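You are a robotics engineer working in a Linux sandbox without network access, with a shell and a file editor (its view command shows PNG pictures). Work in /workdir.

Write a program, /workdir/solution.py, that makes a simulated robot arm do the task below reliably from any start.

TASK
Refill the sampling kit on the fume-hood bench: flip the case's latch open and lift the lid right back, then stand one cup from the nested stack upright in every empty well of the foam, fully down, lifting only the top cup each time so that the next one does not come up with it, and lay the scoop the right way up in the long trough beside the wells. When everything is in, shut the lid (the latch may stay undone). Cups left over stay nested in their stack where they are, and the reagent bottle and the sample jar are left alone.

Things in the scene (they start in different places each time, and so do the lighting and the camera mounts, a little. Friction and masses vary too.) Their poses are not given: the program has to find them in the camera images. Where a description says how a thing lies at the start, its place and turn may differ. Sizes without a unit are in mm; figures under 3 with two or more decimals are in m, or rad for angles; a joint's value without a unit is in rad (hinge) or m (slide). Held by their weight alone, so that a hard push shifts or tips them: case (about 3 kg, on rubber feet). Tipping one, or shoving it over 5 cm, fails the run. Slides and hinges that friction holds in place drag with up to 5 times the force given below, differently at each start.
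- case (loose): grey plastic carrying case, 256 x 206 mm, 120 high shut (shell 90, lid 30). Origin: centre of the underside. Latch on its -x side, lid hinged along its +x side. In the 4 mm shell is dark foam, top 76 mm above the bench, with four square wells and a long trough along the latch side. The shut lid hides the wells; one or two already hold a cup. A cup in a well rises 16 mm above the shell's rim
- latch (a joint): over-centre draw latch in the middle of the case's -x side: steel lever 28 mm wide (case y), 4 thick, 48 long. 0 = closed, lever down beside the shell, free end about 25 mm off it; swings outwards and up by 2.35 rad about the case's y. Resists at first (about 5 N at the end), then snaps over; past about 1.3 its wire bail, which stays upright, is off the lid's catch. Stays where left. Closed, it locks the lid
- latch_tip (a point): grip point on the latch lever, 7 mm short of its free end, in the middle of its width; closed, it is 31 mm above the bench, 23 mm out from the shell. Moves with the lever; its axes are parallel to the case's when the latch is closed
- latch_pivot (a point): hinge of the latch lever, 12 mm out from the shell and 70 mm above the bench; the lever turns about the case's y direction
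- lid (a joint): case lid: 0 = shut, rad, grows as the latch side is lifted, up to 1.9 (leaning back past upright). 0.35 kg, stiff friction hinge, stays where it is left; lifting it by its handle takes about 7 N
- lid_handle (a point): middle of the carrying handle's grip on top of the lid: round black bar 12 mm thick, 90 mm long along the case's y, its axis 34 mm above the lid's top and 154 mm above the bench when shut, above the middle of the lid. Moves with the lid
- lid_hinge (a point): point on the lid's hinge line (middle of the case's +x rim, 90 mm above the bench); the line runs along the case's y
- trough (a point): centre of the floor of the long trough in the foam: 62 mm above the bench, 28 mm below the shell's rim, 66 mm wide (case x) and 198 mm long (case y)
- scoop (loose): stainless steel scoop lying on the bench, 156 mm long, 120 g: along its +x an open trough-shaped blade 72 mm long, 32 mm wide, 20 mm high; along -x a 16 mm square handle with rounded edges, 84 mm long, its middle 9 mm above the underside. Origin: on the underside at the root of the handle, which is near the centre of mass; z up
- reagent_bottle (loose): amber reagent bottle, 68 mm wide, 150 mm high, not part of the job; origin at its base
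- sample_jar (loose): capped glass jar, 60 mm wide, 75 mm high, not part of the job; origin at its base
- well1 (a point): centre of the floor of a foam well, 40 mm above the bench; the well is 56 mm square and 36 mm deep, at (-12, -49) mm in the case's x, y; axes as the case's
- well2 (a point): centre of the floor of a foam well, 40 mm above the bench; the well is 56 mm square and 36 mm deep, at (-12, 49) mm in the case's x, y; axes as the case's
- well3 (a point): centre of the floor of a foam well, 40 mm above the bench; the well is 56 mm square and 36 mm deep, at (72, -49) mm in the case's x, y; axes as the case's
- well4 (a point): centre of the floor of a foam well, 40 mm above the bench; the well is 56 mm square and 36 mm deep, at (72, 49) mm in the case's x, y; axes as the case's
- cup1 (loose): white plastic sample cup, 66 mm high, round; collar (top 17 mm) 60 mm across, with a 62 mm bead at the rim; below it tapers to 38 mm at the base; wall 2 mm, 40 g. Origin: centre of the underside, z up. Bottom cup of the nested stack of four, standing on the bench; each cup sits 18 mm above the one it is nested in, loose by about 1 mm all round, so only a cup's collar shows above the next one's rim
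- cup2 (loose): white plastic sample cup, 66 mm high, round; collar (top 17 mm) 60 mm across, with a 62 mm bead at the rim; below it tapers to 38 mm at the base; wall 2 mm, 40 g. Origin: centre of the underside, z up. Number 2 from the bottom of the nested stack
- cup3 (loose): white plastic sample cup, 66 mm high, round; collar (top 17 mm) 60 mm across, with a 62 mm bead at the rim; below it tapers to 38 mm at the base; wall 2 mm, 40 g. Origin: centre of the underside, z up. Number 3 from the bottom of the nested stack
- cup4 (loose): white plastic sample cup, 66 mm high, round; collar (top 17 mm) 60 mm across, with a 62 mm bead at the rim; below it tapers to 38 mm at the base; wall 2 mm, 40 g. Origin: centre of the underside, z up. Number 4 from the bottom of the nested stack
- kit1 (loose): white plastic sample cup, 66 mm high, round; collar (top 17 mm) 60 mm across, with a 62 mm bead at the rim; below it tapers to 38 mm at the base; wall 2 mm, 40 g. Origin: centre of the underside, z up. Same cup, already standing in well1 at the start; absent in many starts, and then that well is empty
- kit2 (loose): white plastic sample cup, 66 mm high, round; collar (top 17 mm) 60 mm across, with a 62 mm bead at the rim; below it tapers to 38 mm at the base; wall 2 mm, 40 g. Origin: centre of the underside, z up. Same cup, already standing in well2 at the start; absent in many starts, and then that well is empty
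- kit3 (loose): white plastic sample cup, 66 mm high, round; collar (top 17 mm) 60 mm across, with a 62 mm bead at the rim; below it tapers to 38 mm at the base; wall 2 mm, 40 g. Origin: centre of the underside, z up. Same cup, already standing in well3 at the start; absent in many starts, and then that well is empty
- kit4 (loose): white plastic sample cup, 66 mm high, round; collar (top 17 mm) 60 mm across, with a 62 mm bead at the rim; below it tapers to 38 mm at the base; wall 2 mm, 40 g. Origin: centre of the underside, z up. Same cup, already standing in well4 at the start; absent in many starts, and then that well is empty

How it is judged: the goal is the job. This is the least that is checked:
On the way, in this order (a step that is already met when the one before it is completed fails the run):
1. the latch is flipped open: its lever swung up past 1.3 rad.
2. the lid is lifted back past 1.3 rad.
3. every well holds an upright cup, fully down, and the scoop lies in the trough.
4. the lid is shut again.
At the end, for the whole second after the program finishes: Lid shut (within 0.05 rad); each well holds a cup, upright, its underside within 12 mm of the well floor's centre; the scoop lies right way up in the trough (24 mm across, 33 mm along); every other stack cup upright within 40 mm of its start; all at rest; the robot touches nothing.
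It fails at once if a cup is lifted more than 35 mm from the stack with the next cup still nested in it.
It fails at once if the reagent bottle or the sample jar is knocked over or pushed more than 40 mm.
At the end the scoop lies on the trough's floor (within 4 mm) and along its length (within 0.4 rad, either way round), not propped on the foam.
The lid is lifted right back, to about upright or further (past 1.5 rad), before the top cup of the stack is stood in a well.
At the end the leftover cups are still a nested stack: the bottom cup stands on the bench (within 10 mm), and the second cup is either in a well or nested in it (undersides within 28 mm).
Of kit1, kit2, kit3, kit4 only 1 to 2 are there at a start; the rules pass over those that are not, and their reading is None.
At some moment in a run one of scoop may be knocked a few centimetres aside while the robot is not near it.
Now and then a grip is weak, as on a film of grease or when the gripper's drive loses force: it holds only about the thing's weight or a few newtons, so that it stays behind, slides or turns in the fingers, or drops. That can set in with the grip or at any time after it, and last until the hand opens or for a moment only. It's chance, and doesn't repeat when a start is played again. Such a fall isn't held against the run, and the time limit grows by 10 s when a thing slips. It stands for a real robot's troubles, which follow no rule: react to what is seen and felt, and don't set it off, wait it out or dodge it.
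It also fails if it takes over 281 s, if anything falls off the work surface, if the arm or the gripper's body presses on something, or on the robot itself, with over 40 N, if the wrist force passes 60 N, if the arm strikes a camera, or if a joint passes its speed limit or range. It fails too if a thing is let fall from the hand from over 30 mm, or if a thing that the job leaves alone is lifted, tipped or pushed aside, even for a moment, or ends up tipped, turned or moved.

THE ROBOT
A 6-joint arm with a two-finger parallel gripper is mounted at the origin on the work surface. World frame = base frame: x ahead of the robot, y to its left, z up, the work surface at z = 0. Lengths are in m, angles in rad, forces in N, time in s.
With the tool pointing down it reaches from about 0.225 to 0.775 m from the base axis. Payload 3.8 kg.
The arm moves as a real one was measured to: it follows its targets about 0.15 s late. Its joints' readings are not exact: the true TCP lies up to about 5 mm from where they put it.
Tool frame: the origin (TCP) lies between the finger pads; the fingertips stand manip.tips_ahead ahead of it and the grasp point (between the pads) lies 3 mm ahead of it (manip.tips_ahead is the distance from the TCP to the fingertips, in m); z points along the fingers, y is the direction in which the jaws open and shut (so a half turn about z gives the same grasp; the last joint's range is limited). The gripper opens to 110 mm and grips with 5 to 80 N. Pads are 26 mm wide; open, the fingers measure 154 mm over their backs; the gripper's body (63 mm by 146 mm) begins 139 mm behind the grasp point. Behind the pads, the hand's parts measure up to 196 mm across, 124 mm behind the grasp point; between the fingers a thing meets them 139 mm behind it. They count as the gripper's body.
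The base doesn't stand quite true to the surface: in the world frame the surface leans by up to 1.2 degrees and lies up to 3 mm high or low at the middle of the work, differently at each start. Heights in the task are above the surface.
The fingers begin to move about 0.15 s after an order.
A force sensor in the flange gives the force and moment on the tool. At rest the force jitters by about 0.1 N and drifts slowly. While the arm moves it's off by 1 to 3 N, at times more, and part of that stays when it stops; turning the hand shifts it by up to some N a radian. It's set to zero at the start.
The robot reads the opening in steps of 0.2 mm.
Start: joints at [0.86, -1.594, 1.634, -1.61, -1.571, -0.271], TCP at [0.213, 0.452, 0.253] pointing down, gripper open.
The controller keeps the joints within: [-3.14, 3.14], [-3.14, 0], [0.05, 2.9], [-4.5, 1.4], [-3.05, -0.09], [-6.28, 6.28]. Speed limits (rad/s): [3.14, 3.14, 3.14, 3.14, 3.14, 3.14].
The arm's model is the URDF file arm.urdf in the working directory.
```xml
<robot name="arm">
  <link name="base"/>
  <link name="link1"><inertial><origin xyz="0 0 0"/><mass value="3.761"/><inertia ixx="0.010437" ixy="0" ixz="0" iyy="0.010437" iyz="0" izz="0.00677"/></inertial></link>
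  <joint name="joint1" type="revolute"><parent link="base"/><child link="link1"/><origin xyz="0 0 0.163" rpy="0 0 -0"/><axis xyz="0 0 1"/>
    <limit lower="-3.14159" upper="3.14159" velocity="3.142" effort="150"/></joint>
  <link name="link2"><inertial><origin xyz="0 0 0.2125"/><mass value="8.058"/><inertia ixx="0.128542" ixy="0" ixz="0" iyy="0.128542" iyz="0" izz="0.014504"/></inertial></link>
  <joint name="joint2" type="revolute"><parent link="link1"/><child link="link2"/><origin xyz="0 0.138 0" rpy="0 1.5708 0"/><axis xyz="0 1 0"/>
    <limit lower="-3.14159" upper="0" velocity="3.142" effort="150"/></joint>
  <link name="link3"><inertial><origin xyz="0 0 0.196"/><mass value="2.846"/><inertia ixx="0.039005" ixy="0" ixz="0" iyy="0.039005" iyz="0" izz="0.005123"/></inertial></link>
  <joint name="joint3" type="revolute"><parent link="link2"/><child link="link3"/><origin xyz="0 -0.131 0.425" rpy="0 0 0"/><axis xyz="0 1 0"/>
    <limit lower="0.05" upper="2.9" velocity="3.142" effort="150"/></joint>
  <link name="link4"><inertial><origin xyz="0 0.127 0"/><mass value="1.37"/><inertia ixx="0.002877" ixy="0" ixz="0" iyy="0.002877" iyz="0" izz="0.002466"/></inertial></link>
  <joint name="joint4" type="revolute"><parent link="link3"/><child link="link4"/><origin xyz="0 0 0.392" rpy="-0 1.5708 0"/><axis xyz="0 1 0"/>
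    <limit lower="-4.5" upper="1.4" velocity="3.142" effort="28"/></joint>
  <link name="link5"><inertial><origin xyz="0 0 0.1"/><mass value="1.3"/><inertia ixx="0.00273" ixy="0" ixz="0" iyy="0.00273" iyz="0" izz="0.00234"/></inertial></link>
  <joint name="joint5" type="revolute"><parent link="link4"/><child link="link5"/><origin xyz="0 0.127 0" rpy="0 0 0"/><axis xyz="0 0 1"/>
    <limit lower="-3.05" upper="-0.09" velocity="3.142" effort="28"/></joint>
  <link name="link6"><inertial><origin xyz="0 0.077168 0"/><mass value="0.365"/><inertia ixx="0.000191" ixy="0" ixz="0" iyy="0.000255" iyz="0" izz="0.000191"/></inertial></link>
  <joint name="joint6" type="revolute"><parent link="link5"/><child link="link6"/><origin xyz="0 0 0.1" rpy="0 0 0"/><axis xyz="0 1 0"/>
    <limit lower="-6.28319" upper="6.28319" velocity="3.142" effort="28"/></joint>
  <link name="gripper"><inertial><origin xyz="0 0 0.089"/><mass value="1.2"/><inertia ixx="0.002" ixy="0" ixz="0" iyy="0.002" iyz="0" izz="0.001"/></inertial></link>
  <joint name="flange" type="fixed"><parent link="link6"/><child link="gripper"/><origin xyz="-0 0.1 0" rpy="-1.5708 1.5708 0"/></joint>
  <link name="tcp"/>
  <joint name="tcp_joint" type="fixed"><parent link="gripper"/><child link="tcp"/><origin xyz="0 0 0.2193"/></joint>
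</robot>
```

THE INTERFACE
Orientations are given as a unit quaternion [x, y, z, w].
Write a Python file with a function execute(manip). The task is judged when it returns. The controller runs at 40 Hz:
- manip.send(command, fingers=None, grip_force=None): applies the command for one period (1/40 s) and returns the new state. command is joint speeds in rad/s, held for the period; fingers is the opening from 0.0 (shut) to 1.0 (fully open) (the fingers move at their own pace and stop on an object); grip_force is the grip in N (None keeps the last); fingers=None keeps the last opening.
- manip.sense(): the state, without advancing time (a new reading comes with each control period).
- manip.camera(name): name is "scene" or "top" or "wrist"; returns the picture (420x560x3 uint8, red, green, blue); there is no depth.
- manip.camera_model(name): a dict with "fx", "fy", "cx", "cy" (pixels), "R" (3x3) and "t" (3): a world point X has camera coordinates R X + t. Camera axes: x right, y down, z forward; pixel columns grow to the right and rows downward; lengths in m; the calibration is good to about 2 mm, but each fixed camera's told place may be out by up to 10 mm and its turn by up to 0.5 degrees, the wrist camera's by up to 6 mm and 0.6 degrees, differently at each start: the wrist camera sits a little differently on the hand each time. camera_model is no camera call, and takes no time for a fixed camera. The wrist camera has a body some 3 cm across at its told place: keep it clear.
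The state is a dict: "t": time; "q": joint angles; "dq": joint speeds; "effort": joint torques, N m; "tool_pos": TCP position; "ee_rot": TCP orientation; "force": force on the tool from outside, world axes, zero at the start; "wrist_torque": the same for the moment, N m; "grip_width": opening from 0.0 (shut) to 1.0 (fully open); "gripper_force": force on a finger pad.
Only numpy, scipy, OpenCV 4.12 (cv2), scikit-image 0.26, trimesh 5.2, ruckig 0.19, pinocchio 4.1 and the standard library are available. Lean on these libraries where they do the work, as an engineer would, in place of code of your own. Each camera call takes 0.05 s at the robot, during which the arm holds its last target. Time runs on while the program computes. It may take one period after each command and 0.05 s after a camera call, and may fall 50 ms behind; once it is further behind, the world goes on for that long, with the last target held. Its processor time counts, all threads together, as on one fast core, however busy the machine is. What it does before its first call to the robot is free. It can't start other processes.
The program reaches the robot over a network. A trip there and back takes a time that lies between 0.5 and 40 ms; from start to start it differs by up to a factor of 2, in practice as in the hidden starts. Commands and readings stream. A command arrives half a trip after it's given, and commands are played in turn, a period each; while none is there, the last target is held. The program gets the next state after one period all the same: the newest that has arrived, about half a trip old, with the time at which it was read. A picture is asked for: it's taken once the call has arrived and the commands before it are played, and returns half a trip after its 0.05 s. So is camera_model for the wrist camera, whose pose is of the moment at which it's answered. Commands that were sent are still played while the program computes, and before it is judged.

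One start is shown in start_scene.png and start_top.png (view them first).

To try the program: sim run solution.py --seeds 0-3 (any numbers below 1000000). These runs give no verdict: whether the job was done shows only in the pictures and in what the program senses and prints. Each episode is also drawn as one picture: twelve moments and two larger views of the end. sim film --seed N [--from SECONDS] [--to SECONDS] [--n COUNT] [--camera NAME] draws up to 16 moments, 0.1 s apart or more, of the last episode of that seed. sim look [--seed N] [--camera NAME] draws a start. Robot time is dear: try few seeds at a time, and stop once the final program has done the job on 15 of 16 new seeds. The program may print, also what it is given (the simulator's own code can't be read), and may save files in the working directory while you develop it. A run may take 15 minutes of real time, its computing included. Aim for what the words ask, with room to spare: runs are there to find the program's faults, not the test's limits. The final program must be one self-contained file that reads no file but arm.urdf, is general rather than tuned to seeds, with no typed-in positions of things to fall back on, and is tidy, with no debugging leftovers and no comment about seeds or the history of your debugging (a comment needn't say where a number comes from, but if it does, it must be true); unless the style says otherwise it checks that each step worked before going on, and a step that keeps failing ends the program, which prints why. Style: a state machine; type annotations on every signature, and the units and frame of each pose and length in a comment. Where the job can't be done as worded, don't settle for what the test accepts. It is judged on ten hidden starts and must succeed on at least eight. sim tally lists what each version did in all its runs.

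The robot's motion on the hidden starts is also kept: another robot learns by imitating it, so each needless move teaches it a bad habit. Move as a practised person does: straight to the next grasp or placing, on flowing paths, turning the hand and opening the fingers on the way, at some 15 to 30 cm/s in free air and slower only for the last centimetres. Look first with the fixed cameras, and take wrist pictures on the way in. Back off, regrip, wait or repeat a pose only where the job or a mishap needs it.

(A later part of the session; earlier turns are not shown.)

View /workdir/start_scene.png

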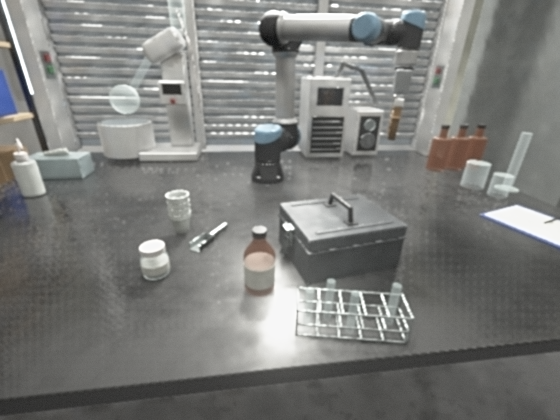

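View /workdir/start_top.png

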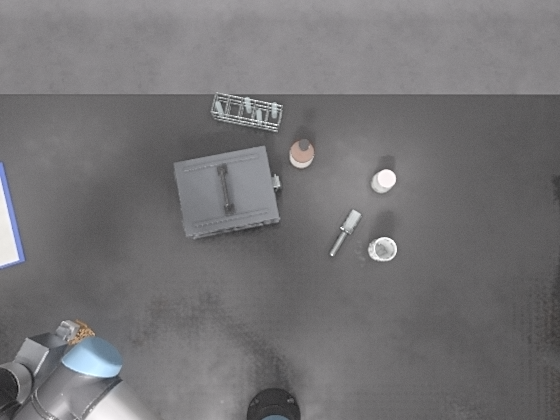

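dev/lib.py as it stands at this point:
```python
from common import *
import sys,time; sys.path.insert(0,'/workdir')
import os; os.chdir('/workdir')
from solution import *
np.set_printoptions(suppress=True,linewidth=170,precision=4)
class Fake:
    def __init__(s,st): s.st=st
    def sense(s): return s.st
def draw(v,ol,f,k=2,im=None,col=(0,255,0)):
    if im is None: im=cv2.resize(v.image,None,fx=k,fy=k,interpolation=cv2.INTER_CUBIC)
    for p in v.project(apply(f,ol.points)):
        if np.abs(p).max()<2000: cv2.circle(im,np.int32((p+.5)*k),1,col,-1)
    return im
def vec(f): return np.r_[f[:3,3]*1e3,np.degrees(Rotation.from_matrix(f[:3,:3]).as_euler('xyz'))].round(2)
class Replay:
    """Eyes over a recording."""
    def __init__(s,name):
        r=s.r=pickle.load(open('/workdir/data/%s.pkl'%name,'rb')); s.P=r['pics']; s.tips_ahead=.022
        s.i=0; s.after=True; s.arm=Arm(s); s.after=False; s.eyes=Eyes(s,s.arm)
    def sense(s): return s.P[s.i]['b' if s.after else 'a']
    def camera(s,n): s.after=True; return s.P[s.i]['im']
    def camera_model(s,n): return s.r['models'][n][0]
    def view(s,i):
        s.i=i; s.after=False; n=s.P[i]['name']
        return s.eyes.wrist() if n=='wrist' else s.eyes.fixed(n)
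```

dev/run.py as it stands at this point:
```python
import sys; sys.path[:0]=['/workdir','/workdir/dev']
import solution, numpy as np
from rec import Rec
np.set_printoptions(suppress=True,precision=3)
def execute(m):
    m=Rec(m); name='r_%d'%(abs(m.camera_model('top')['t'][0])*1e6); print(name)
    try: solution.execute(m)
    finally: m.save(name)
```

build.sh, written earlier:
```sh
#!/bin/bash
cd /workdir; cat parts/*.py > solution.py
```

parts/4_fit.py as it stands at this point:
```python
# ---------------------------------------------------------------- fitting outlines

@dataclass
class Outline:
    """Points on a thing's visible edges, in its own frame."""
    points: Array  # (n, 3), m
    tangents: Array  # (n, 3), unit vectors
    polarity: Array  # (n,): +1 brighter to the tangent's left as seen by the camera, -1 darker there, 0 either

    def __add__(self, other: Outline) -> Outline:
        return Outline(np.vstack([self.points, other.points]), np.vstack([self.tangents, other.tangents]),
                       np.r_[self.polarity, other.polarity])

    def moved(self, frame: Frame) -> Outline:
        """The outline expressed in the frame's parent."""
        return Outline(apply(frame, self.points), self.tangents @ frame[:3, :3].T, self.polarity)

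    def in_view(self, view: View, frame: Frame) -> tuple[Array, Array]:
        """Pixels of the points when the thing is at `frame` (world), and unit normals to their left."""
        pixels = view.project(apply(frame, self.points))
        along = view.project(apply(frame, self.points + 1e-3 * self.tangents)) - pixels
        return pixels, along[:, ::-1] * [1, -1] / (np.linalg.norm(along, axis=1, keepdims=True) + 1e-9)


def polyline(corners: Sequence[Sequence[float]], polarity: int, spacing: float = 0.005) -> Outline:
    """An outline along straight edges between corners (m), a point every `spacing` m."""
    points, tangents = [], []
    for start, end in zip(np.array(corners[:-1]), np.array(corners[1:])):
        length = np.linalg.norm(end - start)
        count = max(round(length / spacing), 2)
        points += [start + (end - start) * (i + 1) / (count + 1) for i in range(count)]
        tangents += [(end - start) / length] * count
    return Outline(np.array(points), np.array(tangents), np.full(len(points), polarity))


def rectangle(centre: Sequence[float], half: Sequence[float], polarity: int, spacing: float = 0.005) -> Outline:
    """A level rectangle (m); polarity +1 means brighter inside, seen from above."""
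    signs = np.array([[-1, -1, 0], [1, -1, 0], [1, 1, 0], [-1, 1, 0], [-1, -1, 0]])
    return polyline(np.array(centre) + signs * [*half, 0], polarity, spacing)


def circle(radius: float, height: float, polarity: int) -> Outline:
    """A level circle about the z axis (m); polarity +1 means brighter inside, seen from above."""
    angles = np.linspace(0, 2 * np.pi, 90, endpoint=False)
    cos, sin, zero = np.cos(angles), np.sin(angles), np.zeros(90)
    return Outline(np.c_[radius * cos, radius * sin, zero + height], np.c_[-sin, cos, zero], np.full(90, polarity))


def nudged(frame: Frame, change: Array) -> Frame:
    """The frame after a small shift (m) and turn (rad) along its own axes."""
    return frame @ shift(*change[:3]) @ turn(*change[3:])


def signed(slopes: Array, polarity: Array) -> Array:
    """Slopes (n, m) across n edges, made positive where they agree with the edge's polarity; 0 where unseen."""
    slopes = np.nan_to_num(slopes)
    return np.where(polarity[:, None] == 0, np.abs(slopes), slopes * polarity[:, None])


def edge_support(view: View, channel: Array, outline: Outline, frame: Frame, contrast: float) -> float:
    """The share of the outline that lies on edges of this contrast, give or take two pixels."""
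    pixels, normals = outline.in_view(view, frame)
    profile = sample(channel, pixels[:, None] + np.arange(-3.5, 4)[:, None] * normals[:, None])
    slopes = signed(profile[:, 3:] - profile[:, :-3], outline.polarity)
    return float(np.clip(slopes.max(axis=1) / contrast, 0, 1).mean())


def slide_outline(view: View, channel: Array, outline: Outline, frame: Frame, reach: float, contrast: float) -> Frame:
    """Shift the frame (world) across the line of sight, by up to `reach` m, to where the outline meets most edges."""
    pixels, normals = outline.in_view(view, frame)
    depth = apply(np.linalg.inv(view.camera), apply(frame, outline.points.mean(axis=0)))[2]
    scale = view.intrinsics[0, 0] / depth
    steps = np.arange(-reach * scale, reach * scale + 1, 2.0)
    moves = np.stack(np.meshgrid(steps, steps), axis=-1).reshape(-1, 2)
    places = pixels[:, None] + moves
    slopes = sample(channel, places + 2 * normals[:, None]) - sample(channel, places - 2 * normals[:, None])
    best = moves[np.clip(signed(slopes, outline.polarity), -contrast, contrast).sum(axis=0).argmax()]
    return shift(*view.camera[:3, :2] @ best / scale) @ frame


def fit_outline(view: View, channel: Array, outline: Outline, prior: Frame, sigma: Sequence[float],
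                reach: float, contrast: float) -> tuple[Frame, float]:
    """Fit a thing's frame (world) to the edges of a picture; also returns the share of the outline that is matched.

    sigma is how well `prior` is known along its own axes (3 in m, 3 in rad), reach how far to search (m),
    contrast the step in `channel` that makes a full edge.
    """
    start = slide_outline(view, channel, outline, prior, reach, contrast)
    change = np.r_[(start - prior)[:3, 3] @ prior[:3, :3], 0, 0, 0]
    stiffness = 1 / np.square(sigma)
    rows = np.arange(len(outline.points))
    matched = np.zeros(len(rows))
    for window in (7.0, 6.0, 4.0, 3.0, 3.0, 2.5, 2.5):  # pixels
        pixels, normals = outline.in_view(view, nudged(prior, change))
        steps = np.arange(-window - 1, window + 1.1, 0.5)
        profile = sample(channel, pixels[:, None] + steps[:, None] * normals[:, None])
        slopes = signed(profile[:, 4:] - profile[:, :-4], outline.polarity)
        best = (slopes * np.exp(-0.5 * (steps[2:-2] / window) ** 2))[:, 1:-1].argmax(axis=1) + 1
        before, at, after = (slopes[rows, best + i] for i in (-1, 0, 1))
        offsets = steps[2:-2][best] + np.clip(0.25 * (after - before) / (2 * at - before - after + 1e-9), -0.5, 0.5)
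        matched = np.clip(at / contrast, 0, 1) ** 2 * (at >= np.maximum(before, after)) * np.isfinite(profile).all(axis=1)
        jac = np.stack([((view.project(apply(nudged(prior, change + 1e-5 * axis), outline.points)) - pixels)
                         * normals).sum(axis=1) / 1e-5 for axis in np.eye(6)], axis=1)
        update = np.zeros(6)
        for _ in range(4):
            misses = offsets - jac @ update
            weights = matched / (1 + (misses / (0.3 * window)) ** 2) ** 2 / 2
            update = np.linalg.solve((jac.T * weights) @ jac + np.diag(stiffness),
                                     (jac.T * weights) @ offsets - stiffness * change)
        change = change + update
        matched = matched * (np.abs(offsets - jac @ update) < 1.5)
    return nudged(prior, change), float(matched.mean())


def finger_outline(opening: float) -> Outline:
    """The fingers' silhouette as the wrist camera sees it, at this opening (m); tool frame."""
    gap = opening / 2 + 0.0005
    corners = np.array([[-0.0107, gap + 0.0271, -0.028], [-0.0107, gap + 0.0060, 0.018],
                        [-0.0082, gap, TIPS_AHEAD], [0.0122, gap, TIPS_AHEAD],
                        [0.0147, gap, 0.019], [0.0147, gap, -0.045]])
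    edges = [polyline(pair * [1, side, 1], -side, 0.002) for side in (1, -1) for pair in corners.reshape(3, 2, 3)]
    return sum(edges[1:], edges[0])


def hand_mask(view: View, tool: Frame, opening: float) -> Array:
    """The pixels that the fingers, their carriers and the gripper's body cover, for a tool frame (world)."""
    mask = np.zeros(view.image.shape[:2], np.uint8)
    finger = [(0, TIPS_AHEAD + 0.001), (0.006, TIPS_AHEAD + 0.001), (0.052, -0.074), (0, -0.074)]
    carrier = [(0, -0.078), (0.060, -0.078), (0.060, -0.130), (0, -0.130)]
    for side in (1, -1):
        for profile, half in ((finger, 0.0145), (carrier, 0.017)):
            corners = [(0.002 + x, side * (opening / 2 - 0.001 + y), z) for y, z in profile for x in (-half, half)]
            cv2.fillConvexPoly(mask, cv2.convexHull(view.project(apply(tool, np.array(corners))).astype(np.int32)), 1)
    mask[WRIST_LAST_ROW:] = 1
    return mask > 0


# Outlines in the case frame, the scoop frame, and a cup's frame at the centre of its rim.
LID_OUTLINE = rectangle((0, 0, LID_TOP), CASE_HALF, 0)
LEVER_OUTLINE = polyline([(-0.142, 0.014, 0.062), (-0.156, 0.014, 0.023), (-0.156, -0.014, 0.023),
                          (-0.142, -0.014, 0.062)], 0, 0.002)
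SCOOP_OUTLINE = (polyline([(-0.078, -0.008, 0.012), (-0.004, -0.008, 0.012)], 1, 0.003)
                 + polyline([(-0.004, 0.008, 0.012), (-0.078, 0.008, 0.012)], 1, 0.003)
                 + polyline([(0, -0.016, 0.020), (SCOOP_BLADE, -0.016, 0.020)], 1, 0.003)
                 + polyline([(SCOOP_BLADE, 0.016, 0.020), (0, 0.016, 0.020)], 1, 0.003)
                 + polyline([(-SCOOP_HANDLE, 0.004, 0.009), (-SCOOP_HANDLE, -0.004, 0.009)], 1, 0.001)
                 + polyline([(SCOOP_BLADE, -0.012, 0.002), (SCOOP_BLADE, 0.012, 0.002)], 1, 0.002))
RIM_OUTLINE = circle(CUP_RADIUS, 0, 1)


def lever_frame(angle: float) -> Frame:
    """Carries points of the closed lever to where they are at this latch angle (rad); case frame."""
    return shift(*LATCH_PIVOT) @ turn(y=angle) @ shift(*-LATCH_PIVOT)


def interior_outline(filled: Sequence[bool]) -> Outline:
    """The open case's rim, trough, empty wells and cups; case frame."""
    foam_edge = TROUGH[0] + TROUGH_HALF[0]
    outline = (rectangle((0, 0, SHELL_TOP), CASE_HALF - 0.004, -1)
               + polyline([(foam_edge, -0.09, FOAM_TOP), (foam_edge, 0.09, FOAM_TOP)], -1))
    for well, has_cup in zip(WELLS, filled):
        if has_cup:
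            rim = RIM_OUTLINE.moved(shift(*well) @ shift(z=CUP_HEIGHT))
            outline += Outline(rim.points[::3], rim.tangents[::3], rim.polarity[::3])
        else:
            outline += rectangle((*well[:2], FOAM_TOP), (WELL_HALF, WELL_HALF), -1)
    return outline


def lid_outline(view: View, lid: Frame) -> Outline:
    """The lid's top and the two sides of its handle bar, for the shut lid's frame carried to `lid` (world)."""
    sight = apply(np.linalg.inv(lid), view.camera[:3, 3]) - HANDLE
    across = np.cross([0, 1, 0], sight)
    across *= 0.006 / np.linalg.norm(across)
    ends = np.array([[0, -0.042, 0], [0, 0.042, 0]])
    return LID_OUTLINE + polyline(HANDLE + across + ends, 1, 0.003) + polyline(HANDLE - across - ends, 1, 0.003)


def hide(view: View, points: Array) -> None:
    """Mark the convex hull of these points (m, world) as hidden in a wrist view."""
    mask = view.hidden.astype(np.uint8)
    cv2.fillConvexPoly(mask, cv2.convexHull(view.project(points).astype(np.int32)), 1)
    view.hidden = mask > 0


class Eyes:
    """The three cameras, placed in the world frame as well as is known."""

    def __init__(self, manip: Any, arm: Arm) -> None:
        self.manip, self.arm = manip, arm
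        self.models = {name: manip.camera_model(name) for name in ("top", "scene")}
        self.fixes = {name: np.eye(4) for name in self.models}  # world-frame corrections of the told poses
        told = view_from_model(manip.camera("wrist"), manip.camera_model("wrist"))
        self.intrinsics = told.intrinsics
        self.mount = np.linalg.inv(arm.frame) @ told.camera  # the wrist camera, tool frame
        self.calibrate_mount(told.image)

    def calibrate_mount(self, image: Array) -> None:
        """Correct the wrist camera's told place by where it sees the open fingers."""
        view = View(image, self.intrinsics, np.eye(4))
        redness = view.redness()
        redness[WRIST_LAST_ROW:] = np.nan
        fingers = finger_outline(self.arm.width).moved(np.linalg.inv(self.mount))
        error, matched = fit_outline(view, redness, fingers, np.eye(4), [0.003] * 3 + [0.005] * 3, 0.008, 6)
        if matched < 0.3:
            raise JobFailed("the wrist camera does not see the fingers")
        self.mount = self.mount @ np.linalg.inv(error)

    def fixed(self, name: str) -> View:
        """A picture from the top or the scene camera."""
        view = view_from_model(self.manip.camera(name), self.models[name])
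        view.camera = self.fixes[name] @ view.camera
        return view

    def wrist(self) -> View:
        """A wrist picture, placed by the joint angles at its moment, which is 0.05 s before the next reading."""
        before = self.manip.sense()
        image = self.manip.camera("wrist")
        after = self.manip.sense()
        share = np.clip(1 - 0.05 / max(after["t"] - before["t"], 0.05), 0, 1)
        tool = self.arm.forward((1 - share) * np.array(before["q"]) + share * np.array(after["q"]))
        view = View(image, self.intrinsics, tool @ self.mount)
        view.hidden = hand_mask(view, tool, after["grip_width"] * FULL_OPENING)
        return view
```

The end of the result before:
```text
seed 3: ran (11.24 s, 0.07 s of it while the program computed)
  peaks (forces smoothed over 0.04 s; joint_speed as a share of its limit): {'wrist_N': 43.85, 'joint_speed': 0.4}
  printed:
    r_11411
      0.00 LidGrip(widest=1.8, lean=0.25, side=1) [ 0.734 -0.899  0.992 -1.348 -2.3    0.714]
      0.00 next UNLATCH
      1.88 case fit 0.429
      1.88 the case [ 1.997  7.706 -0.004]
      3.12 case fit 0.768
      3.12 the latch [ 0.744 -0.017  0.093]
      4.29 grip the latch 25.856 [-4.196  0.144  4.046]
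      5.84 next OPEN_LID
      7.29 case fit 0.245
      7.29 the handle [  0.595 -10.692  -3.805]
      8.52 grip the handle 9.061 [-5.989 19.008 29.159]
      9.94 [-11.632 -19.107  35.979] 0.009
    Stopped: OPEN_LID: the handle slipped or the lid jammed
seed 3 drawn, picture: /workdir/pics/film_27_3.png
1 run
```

```bash
cd /workdir/dev; cat > t8.py <<'E'
from lib import *
R=Replay('r_11411'); top=R.view(1); c=search_case(top); o=[]
v=R.view(2); c,q=fit_outline(v,v.log_grey(),lid_outline(v,c),c,[.01,.01,.005,.01,.01,.03],.025,.07); print(vec(c),q); o.append(draw(v,lid_outline(v,c),c))
v=R.view(4); im=draw(v,lid_outline(v,c),c,col=(255,0,0)); f,q=fit_outline(v,v.log_grey(),lid_outline(v,c),c,[.004,.004,.003,.005,.005,.015],.01,.07); print(vec(f),q); o.append(draw(v,lid_outline(v,c),f,im=im))
f,q=fit_outline(v,v.log_grey(),LID_OUTLINE,c,[.004,.004,.003,.005,.005,.015],.01,.07); print(vec(f),q)
sheet(o,2,'pics/a.png')
E
python3 t8.py
```

View /workdir/pics/a.png

```text
[567.14 177.48  -0.49  -0.06   0.72  92.36] 0.38732210623506513
[568.51 167.21  -4.12  -0.05   0.57  92.46] 0.2614272602025489
[565.6  177.58   3.72  -0.11   0.57  92.53] 0.40040095301865086
```

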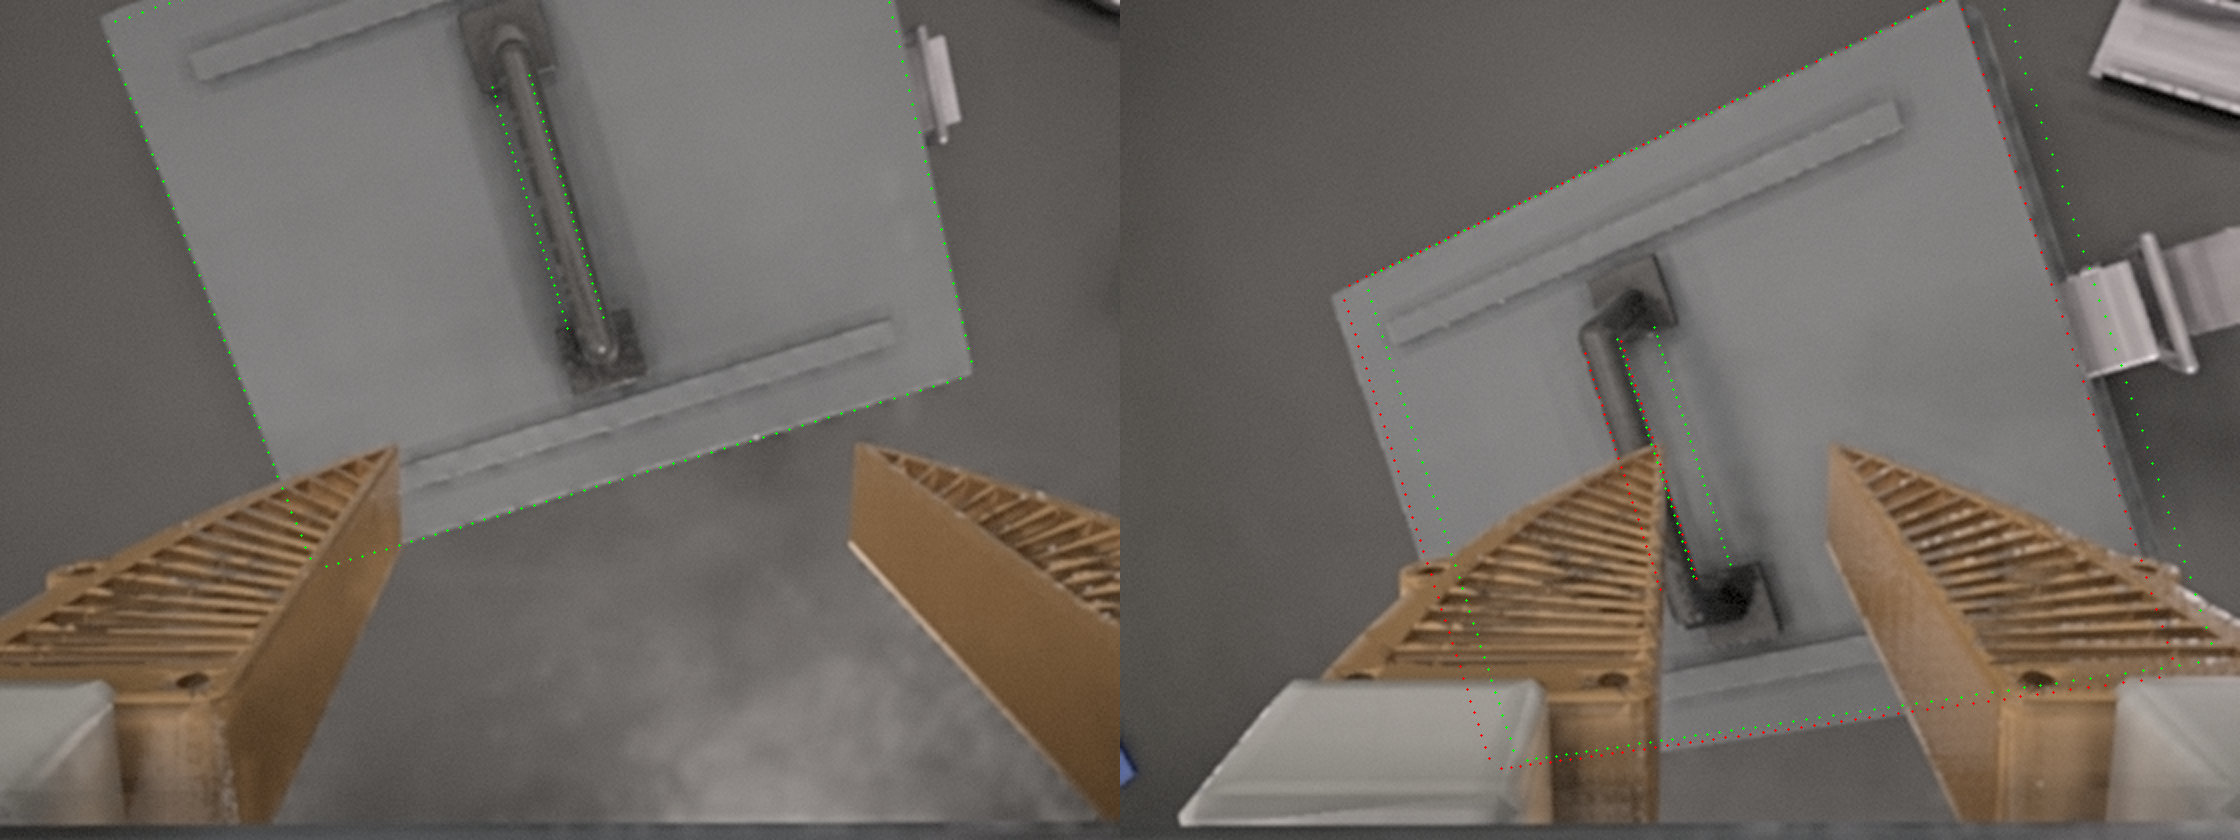

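```bash
cd /workdir; cat > dev/ed.py <<'E'
def sub(f,a,b):
    f='/workdir/parts/'+f; s=open(f).read(); assert s.count(a)==1,(f,a,s.count(a)); open(f,'w').write(s.replace(a,b))
E
cd dev; python3 - <<'E'
from ed import sub
sub('4_fit.py','polyline(HANDLE + across + ends, 1, 0.003) + polyline(HANDLE - across - ends, 1, 0.003)','polyline(HANDLE + across + ends, -1, 0.003) + polyline(HANDLE - across - ends, -1, 0.003)')
sub('4_fit.py','''    start = slide_outline(view, channel, outline, prior, reach, contrast)
    change =''','''    starts = prior, slide_outline(view, channel, outline, prior, reach, contrast)
    return max((snap_outline(view, channel, outline, prior, sigma, start, contrast) for start in starts),
               key=lambda fit: fit[1])


def snap_outline(view: View, channel: Array, outline: Outline, prior: Frame, sigma: Sequence[float],
                 start: Frame, contrast: float) -> tuple[Frame, float]:
    """Robust Gauss-Newton fit to the edges nearest the outline at `start` (world); see fit_outline."""
    change =''')
E
../build.sh; python3 t8.py; cd ..; sim run dev/run.py --seeds 3
```

```text
[568.49 178.31   1.22  -0.63  -0.47  92.03] 0.5213214626707104
[566.96 179.6    1.95  -0.66  -0.42  92.78] 0.45
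[567.03 179.66   1.82  -0.69  -0.44  92.78] 0.45652173913043476
seed 3: ran (36.74 s, 0.07 s of it while the program computed)
  peaks (forces smoothed over 0.04 s; joint_speed as a share of its limit): {'wrist_N': 51.29, 'joint_speed': 0.45}
  printed:
    r_11411
      0.00 LidGrip(widest=1.8, lean=0.25, side=1) [ 0.732 -0.892  0.978 -1.338 -2.299  0.72 ]
      0.00 next UNLATCH
      1.88 case fit 0.541
      1.88 the case [0.745 2.834 0.57 ]
      3.12 case fit 0.679
      3.12 the latch [0.677 0.178 0.108]
      4.29 grip the latch 25.635 [-3.149  0.238  3.286]
      5.84 next OPEN_LID
      7.32 case fit 0.433
      7.32 the handle [-2.659  0.778  0.22 ]
      8.44 grip the handle 9.061 [-0.961 -3.901 -0.644]
     11.04 next FETCH_CUP
     11.04 room 0.159
     13.94 rim fit 0.9 [ 0.414 -0.159  0.12 ]
     13.94 the stack [-0.366  2.125 -1.622]
     15.20 grip the top cup 57.901 [-0.288 -0.048  0.687]
     15.20 wells [ 0.694 -0.363  0.731 -0.124]
     15.20 scoop top 1.151 [0. 0. 0.] 0.0
     15.20 next PLACE_CUP
     17.38 case fit 0.398
     17.38 the well [3.07  4.521 1.767]
     18.73 seated [-0.993  0.557  4.035]
     19.01 cup in well 0.744 [-0.642 -0.051  0.162]
     19.01 next FETCH_CUP
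     19.01 room 0.158
     20.91 rim fit 0.822 [ 0.415 -0.159  0.102]
     20.91 the stack [1.418 0.082 0.787]
     22.19 grip the top cup 57.459 [-0.15   0.143  1.426]
     22.19 wells [ 0.657  0.649  0.697 -0.163]
     22.19 scoop top 1.147 [0. 0. 0.] 0.0
     22.19 next PLACE_CUP
     24.34 case fit 0.22
     24.34 the well [-0.326 -0.393 -0.418]
     25.52 seated [-4.08  -1.81  13.793]
     25.80 cup in well 0.778 [-1.43  -0.099  1.62 ]
     25.80 next FETCH_SCOOP
     25.80 scoop grasp 0.035 0 0 0.0 0.023
     27.50 scoop fit 0.593 [ 0.63  -0.043  0.004]
     27.50 the scoop [-0.873  3.484  2.632]
     28.73 grip the scoop 13.481 [-0.352  0.093  0.752]
     28.73 wells [0.642 0.65  0.674 0.624]
     28.73 next PLACE_SCOOP
     32.36 laid [-1.011 -0.031  1.211]
     32.61 scoop in trough 0.347 [ 0.356 -0.123  0.958]
     32.61 next SHUT_LID
     35.44 stop [  4.829 -10.424 -14.058] 0.042
    Stopped: SHUT_LID: something is in the way at the handle
seed 3 drawn, picture: /workdir/pics/film_28_3.png
1 run
```

```bash
cd /workdir/dev; cat > t9.py <<'E'
from lib import *
R=Replay('r_11411'); L=R.r['log']
c=shift(.570,.1835,.001)@turn(z=np.radians(92.6)); lid=Block(c@lid_frame(1.8)@shift(z=.105),(.128,.103,.015))
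for cmd,f,s in L:
    t=s['t']
    if 10.9<t<12.6 or t>34 or 24.9<t<25.7 or 18.2<t<18.8:
        T=R.arm.forward(s['q']); H=hand_points(s['grip_width']*.11); d=lid.distance(apply(T,H))
        if round(t*40)%2: print(round(t,2),(np.linalg.inv(c)@T)[:3,3].round(4),s['force'].round(1),round(d.min(),3),H[d.argmin()].round(3))
sheet([p['im'] for p in R.P[5:]],5,'pics/a.png')
E
python3 t9.py
```

View /workdir/pics/a.png

```text
10.92 [0.215  0.0055 0.2058] [ 1.6 -2.6  3.3] 0.008 [ 0.013 -0.01   0.022]
10.97 [0.2154 0.0063 0.2048] [ 0.  -1.  -0.3] 0.004 [ 0.013 -0.015  0.022]
11.02 [0.2155 0.0065 0.2045] [ 0.4 -1.1  0.2] 0.002 [ 0.013 -0.017  0.022]
11.07 [0.2156 0.0065 0.2044] [ 0.4 -1.2  0.1] 0.002 [ 0.013 -0.018  0.022]
11.12 [0.2156 0.0065 0.2045] [ 0.7 -1.3  0.2] 0.002 [ 0.013 -0.018  0.022]
11.17 [0.2157 0.0066 0.2046] [ 0.5 -1.3  0. ] 0.002 [ 0.013 -0.018  0.022]
11.22 [0.2161 0.0068 0.2049] [ 0.4 -1.6 -0.1] 0.002 [ 0.013 -0.018  0.022]
11.27 [0.217  0.0072 0.2059] [ 0.2 -1.8 -0.9] 0.003 [ 0.013 -0.018  0.022]
11.32 [0.2187 0.0078 0.2078] [-0.1 -1.9 -1. ] 0.004 [ 0.013 -0.018  0.022]
11.37 [0.2213 0.0088 0.2106] [ 0.8 -1.4 -0.1] 0.006 [ 0.013 -0.018  0.022]
11.42 [0.2248 0.0102 0.2144] [ 0.9 -1.6 -0.6] 0.008 [ 0.013 -0.018  0.022]
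11.47 [0.2288 0.0121 0.2191] [-0.  -1.2 -0.9] 0.011 [ 0.013 -0.018  0.022]
11.52 [0.233  0.0145 0.2245] [ 0.9 -0.3 -0.8] 0.014 [ 0.013 -0.018  0.022]
11.57 [0.2367 0.0179 0.2304] [ 0.3  0.8 -0.5] 0.016 [ 0.013 -0.018  0.022]
11.62 [0.2392 0.0225 0.2368] [ 1.6  0.6 -1. ] 0.018 [ 0.013 -0.018  0.022]
11.67 [0.2399 0.0283 0.2438] [ 1.5  0.5 -1.2] 0.017 [ 0.013 -0.018  0.022]
11.72 [0.2387 0.0354 0.2511] [ 0.6  1.7 -0.7] 0.014 [ 0.013 -0.053 -0.053]
11.77 [0.2355 0.0435 0.2585] [ 0.4  0.1 -0.4] 0.006 [ 0.013 -0.053 -0.053]
11.82 [0.2306 0.0524 0.2659] [ 0.2 -0.1 -1.3] -0.001 [ 0.013 -0.046 -0.038]
11.87 [0.2245 0.0618 0.2731] [ 2.2  0.2 -0.7] -0.011 [ 0.013 -0.046 -0.038]
11.92 [0.2179 0.0714 0.2799] [ 3.6  4.3 -0.7] -0.015 [-0.013 -0.032 -0.008]
11.97 [0.2106 0.081  0.2866] [ 2.7  4.3 -1.8] -0.014 [ 0.    -0.018  0.022]
12.02 [0.2028 0.0907 0.2929] [ 3.1  3.2 -0.8] -0.014 [-0.013 -0.014 -0.023]
12.07 [0.1944 0.1001 0.2989] [ 2.   3.1 -0.6] -0.004 [-0.013 -0.014 -0.023]
12.12 [0.1853 0.1091 0.3044] [2.1 3.9 1.4] -0.011 [-0.013  0.014  0.022]
12.17 [0.1755 0.1177 0.3091] [ 0.4  4.8 -0.3] -0.005 [-0.013  0.018  0.022]
12.22 [0.1648 0.1256 0.3131] [-0.6 -2.2  1.9] 0.002 [-0.013  0.018  0.022]
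12.27 [0.1534 0.1327 0.3163] [-0.6 -0.9  1.4] 0.012 [-0.013  0.025  0.007]
12.32 [0.1414 0.1391 0.3187] [-0.7 -1.   0.7] 0.021 [-0.013  0.039 -0.023]
12.37 [0.129  0.1447 0.3202] [-0.5 -1.5  0.1] 0.032 [-0.013  0.039 -0.023]
12.42 [0.1163 0.1494 0.3209] [ 0.3 -1.2 -0.1] 0.045 [-0.013  0.046 -0.038]
12.47 [0.1032 0.1533 0.3208] [-0.8 -2.  -0.1] 0.057 [-0.013  0.046 -0.038]
12.52 [0.0899 0.1565 0.3199] [-0.1 -2.8  0.8] 0.069 [-0.013  0.046 -0.038]
12.57 [0.0765 0.1589 0.3185] [ 0.3 -2.3  0.5] 0.082 [-0.013  0.053 -0.053]
18.23 [0.0709 0.0508 0.1519] [-0.8 -2.5 -0.5] 0.052 [ 0.013 -0.033  0.022]
18.28 [0.0709 0.0508 0.1475] [-0.7 -2.2 -0.5] 0.051 [ 0.013 -0.033  0.022]
18.33 [0.071  0.0507 0.1433] [-1.2 -1.5  0.1] 0.05 [ 0.013 -0.033  0.022]
18.38 [0.071  0.0506 0.1392] [-1.3 -2.6 -0.1] 0.049 [ 0.013 -0.033  0.022]
18.43 [0.071  0.0506 0.1352] [-1.4 -2.2 -0.1] 0.048 [ 0.013 -0.033  0.022]
18.48 [0.071  0.0506 0.1313] [-1.1 -1.9 -0.5] 0.047 [ 0.013 -0.033  0.022]
18.53 [0.071  0.0506 0.1278] [-0.6 -2.1 -0.8] 0.046 [ 0.013 -0.033  0.022]
18.58 [0.0711 0.0506 0.1248] [-1.1 -2.4 -1.3] 0.045 [ 0.013 -0.033  0.022]
18.63 [0.0711 0.0505 0.1226] [-1.1 -2.3 -0.9] 0.045 [ 0.013 -0.033  0.022]
18.68 [0.0711 0.0505 0.1211] [-1.4 -2.  -1.2] 0.045 [ 0.013 -0.033  0.022]
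18.73 [0.0712 0.0504 0.1204] [-4.1 -2.  10.1] 0.044 [ 0.013 -0.033  0.022]
18.78 [0.0712 0.0503 0.1203] [-5.  -2.8 10.9] 0.044 [ 0.013 -0.033  0.022]
24.93 [-0.0135  0.0513  0.1605] [-1.  -2.3 -0.7] 0.136 [ 0.013 -0.033  0.022]
24.98 [-0.0135  0.0513  0.1553] [-1.3 -1.5 -0.8] 0.135 [ 0.013 -0.033  0.022]
25.02 [-0.0135  0.0513  0.1505] [-0.8 -1.8 -0.3] 0.134 [ 0.013 -0.033  0.022]
25.07 [-0.0135  0.0512  0.1461] [-1.  -2.4 -1. ] 0.133 [ 0.013 -0.033  0.022]
25.12 [-0.0135  0.0512  0.1419] [-1.3 -1.8 -1.3] 0.132 [ 0.013 -0.033  0.022]
25.18 [-0.0134  0.0511  0.1379] [-1.  -2.  -0.6] 0.131 [ 0.013 -0.033  0.022]
25.23 [-0.0134  0.0511  0.1339] [-0.7 -2.1 -1. ] 0.13 [ 0.013 -0.033  0.022]
25.27 [-0.0134  0.0511  0.13  ] [-0.6 -2.4 -0.8] 0.129 [ 0.013 -0.033  0.022]
25.32 [-0.0134  0.0511  0.1265] [-1.2 -2.3 -0.1] 0.129 [ 0.013 -0.033  0.022]
25.38 [-0.0133  0.0511  0.1237] [-0.7 -2.3 -0.9] 0.129 [ 0.013 -0.033  0.022]
25.43 [-0.0133  0.051   0.1215] [-1.6 -2.1 -0.6] 0.128 [ 0.013 -0.033  0.022]
25.48 [-0.0135  0.0509  0.1203] [-5.  -4.4 13.8] 0.129 [ 0.013 -0.033  0.022]
25.52 [-0.0135  0.0507  0.1199] [-5.8 -4.  15.5] 0.128 [ 0.013 -0.033  0.022]
25.57 [-0.0134  0.0505  0.1198] [-6.1 -3.8 16.6] 0.128 [ 0.013 -0.033  0.022]
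25.62 [-0.0134  0.0505  0.1196] [-7.  -4.1 17.6] 0.128 [ 0.013 -0.033  0.022]
25.68 [-0.0134  0.0505  0.1196] [-5.8 -3.9 16.8] 0.128 [ 0.013 -0.033  0.022]
34.02 [0.0335 0.0653 0.2714] [ 0.9 -3.   0.4] 0.089 [ 0.013  0.06  -0.068]
34.07 [0.0437 0.073  0.2771] [ 1.3 -2.2  0.1] 0.081 [ 0.013  0.06  -0.068]
34.12 [0.0539 0.0806 0.2828] [ 1.8 -2.3  0.2] 0.072 [ 0.013  0.06  -0.068]
34.17 [0.0642 0.0882 0.2884] [ 1.  -2.5 -0.9] 0.063 [ 0.013  0.06  -0.068]
34.22 [0.0744 0.0954 0.2941] [ 2.5 -5.9  0.9] 0.056 [ 0.013  0.06  -0.068]
34.27 [0.0849 0.1025 0.2994] [ 1.8 -6.3 -0.9] 0.05 [ 0.013  0.054 -0.053]
34.32 [0.0959 0.109  0.3044] [ 1.8 -6.3 -0.8] 0.042 [ 0.     0.054 -0.053]
34.37 [0.1074 0.1145 0.3089] [ 0.1 -7.  -0.4] 0.035 [ 0.     0.047 -0.038]
34.42 [0.1194 0.1189 0.3127] [-0.3 -6.3 -0.6] 0.025 [-0.013  0.047 -0.038]
34.47 [0.1317 0.1216 0.3155] [-0.5 -5.9  0.8] 0.016 [-0.013  0.04  -0.023]
34.52 [0.1442 0.1227 0.317 ] [-6.1 -6.3  0.4] 0.007 [-0.013  0.04  -0.023]
34.57 [0.1567 0.1218 0.317 ] [-6.5 -7.1 -2.7] 0.002 [-0.013  0.026  0.007]
34.62 [0.1688 0.1186 0.3159] [-5.5 -6.4 -1.2] -0.004 [-0.013  0.019  0.022]
34.67 [0.1804 0.1136 0.3137] [-10.5 -13.8   7.3] -0.009 [-0.013  0.019  0.022]
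34.72 [0.1911 0.1068 0.3109] [-7.2 -4.2  3.9] -0.006 [-0.013  0.015  0.022]
34.77 [0.2014 0.0992 0.3068] [-8.7 -5.4  5.1] -0.007 [-0.013 -0.015 -0.008]
34.82 [0.2113 0.0906 0.302 ] [-6.5 -2.   3. ] -0.015 [ 0.    -0.015  0.022]
34.87 [0.2205 0.0818 0.2967] [-8.9 -2.7  3.7] -0.014 [-0.013 -0.026  0.007]
34.92 [0.2292 0.0724 0.2913] [-6.9 -1.9  4.2] -0.009 [ 0.013 -0.04  -0.023]
34.97 [0.2374 0.0629 0.2857] [-9.4 -6.7 11. ] 0.0 [ 0.013 -0.04  -0.023]
35.02 [0.2441 0.0535 0.2804] [-12.9  -2.7  19.5] 0.008 [ 0.013 -0.047 -0.038]
35.07 [0.2505 0.0447 0.275 ] [-16.8   2.5  26.2] 0.017 [ 0.013 -0.047 -0.038]
35.12 [0.2549 0.0371 0.269 ] [-18.8   6.7  32.1] 0.025 [ 0.013 -0.047 -0.038]
35.22 [0.2574 0.0259 0.257 ] [-20.5  12.   36.1] 0.03 [ 0.013 -0.019  0.022]
35.27 [0.2567 0.0225 0.2527] [-23.3  13.   39.4] 0.03 [ 0.013 -0.019  0.022]
35.32 [0.255  0.0198 0.2488] [-24.5  14.5  42.4] 0.029 [ 0.013 -0.019  0.022]
35.37 [0.2521 0.0174 0.2444] [-23.8  15.1  43.7] 0.027 [ 0.013 -0.019  0.022]
35.42 [0.248  0.0152 0.2391] [-11.4   3.4  17. ] 0.024 [ 0.013 -0.019  0.022]
```

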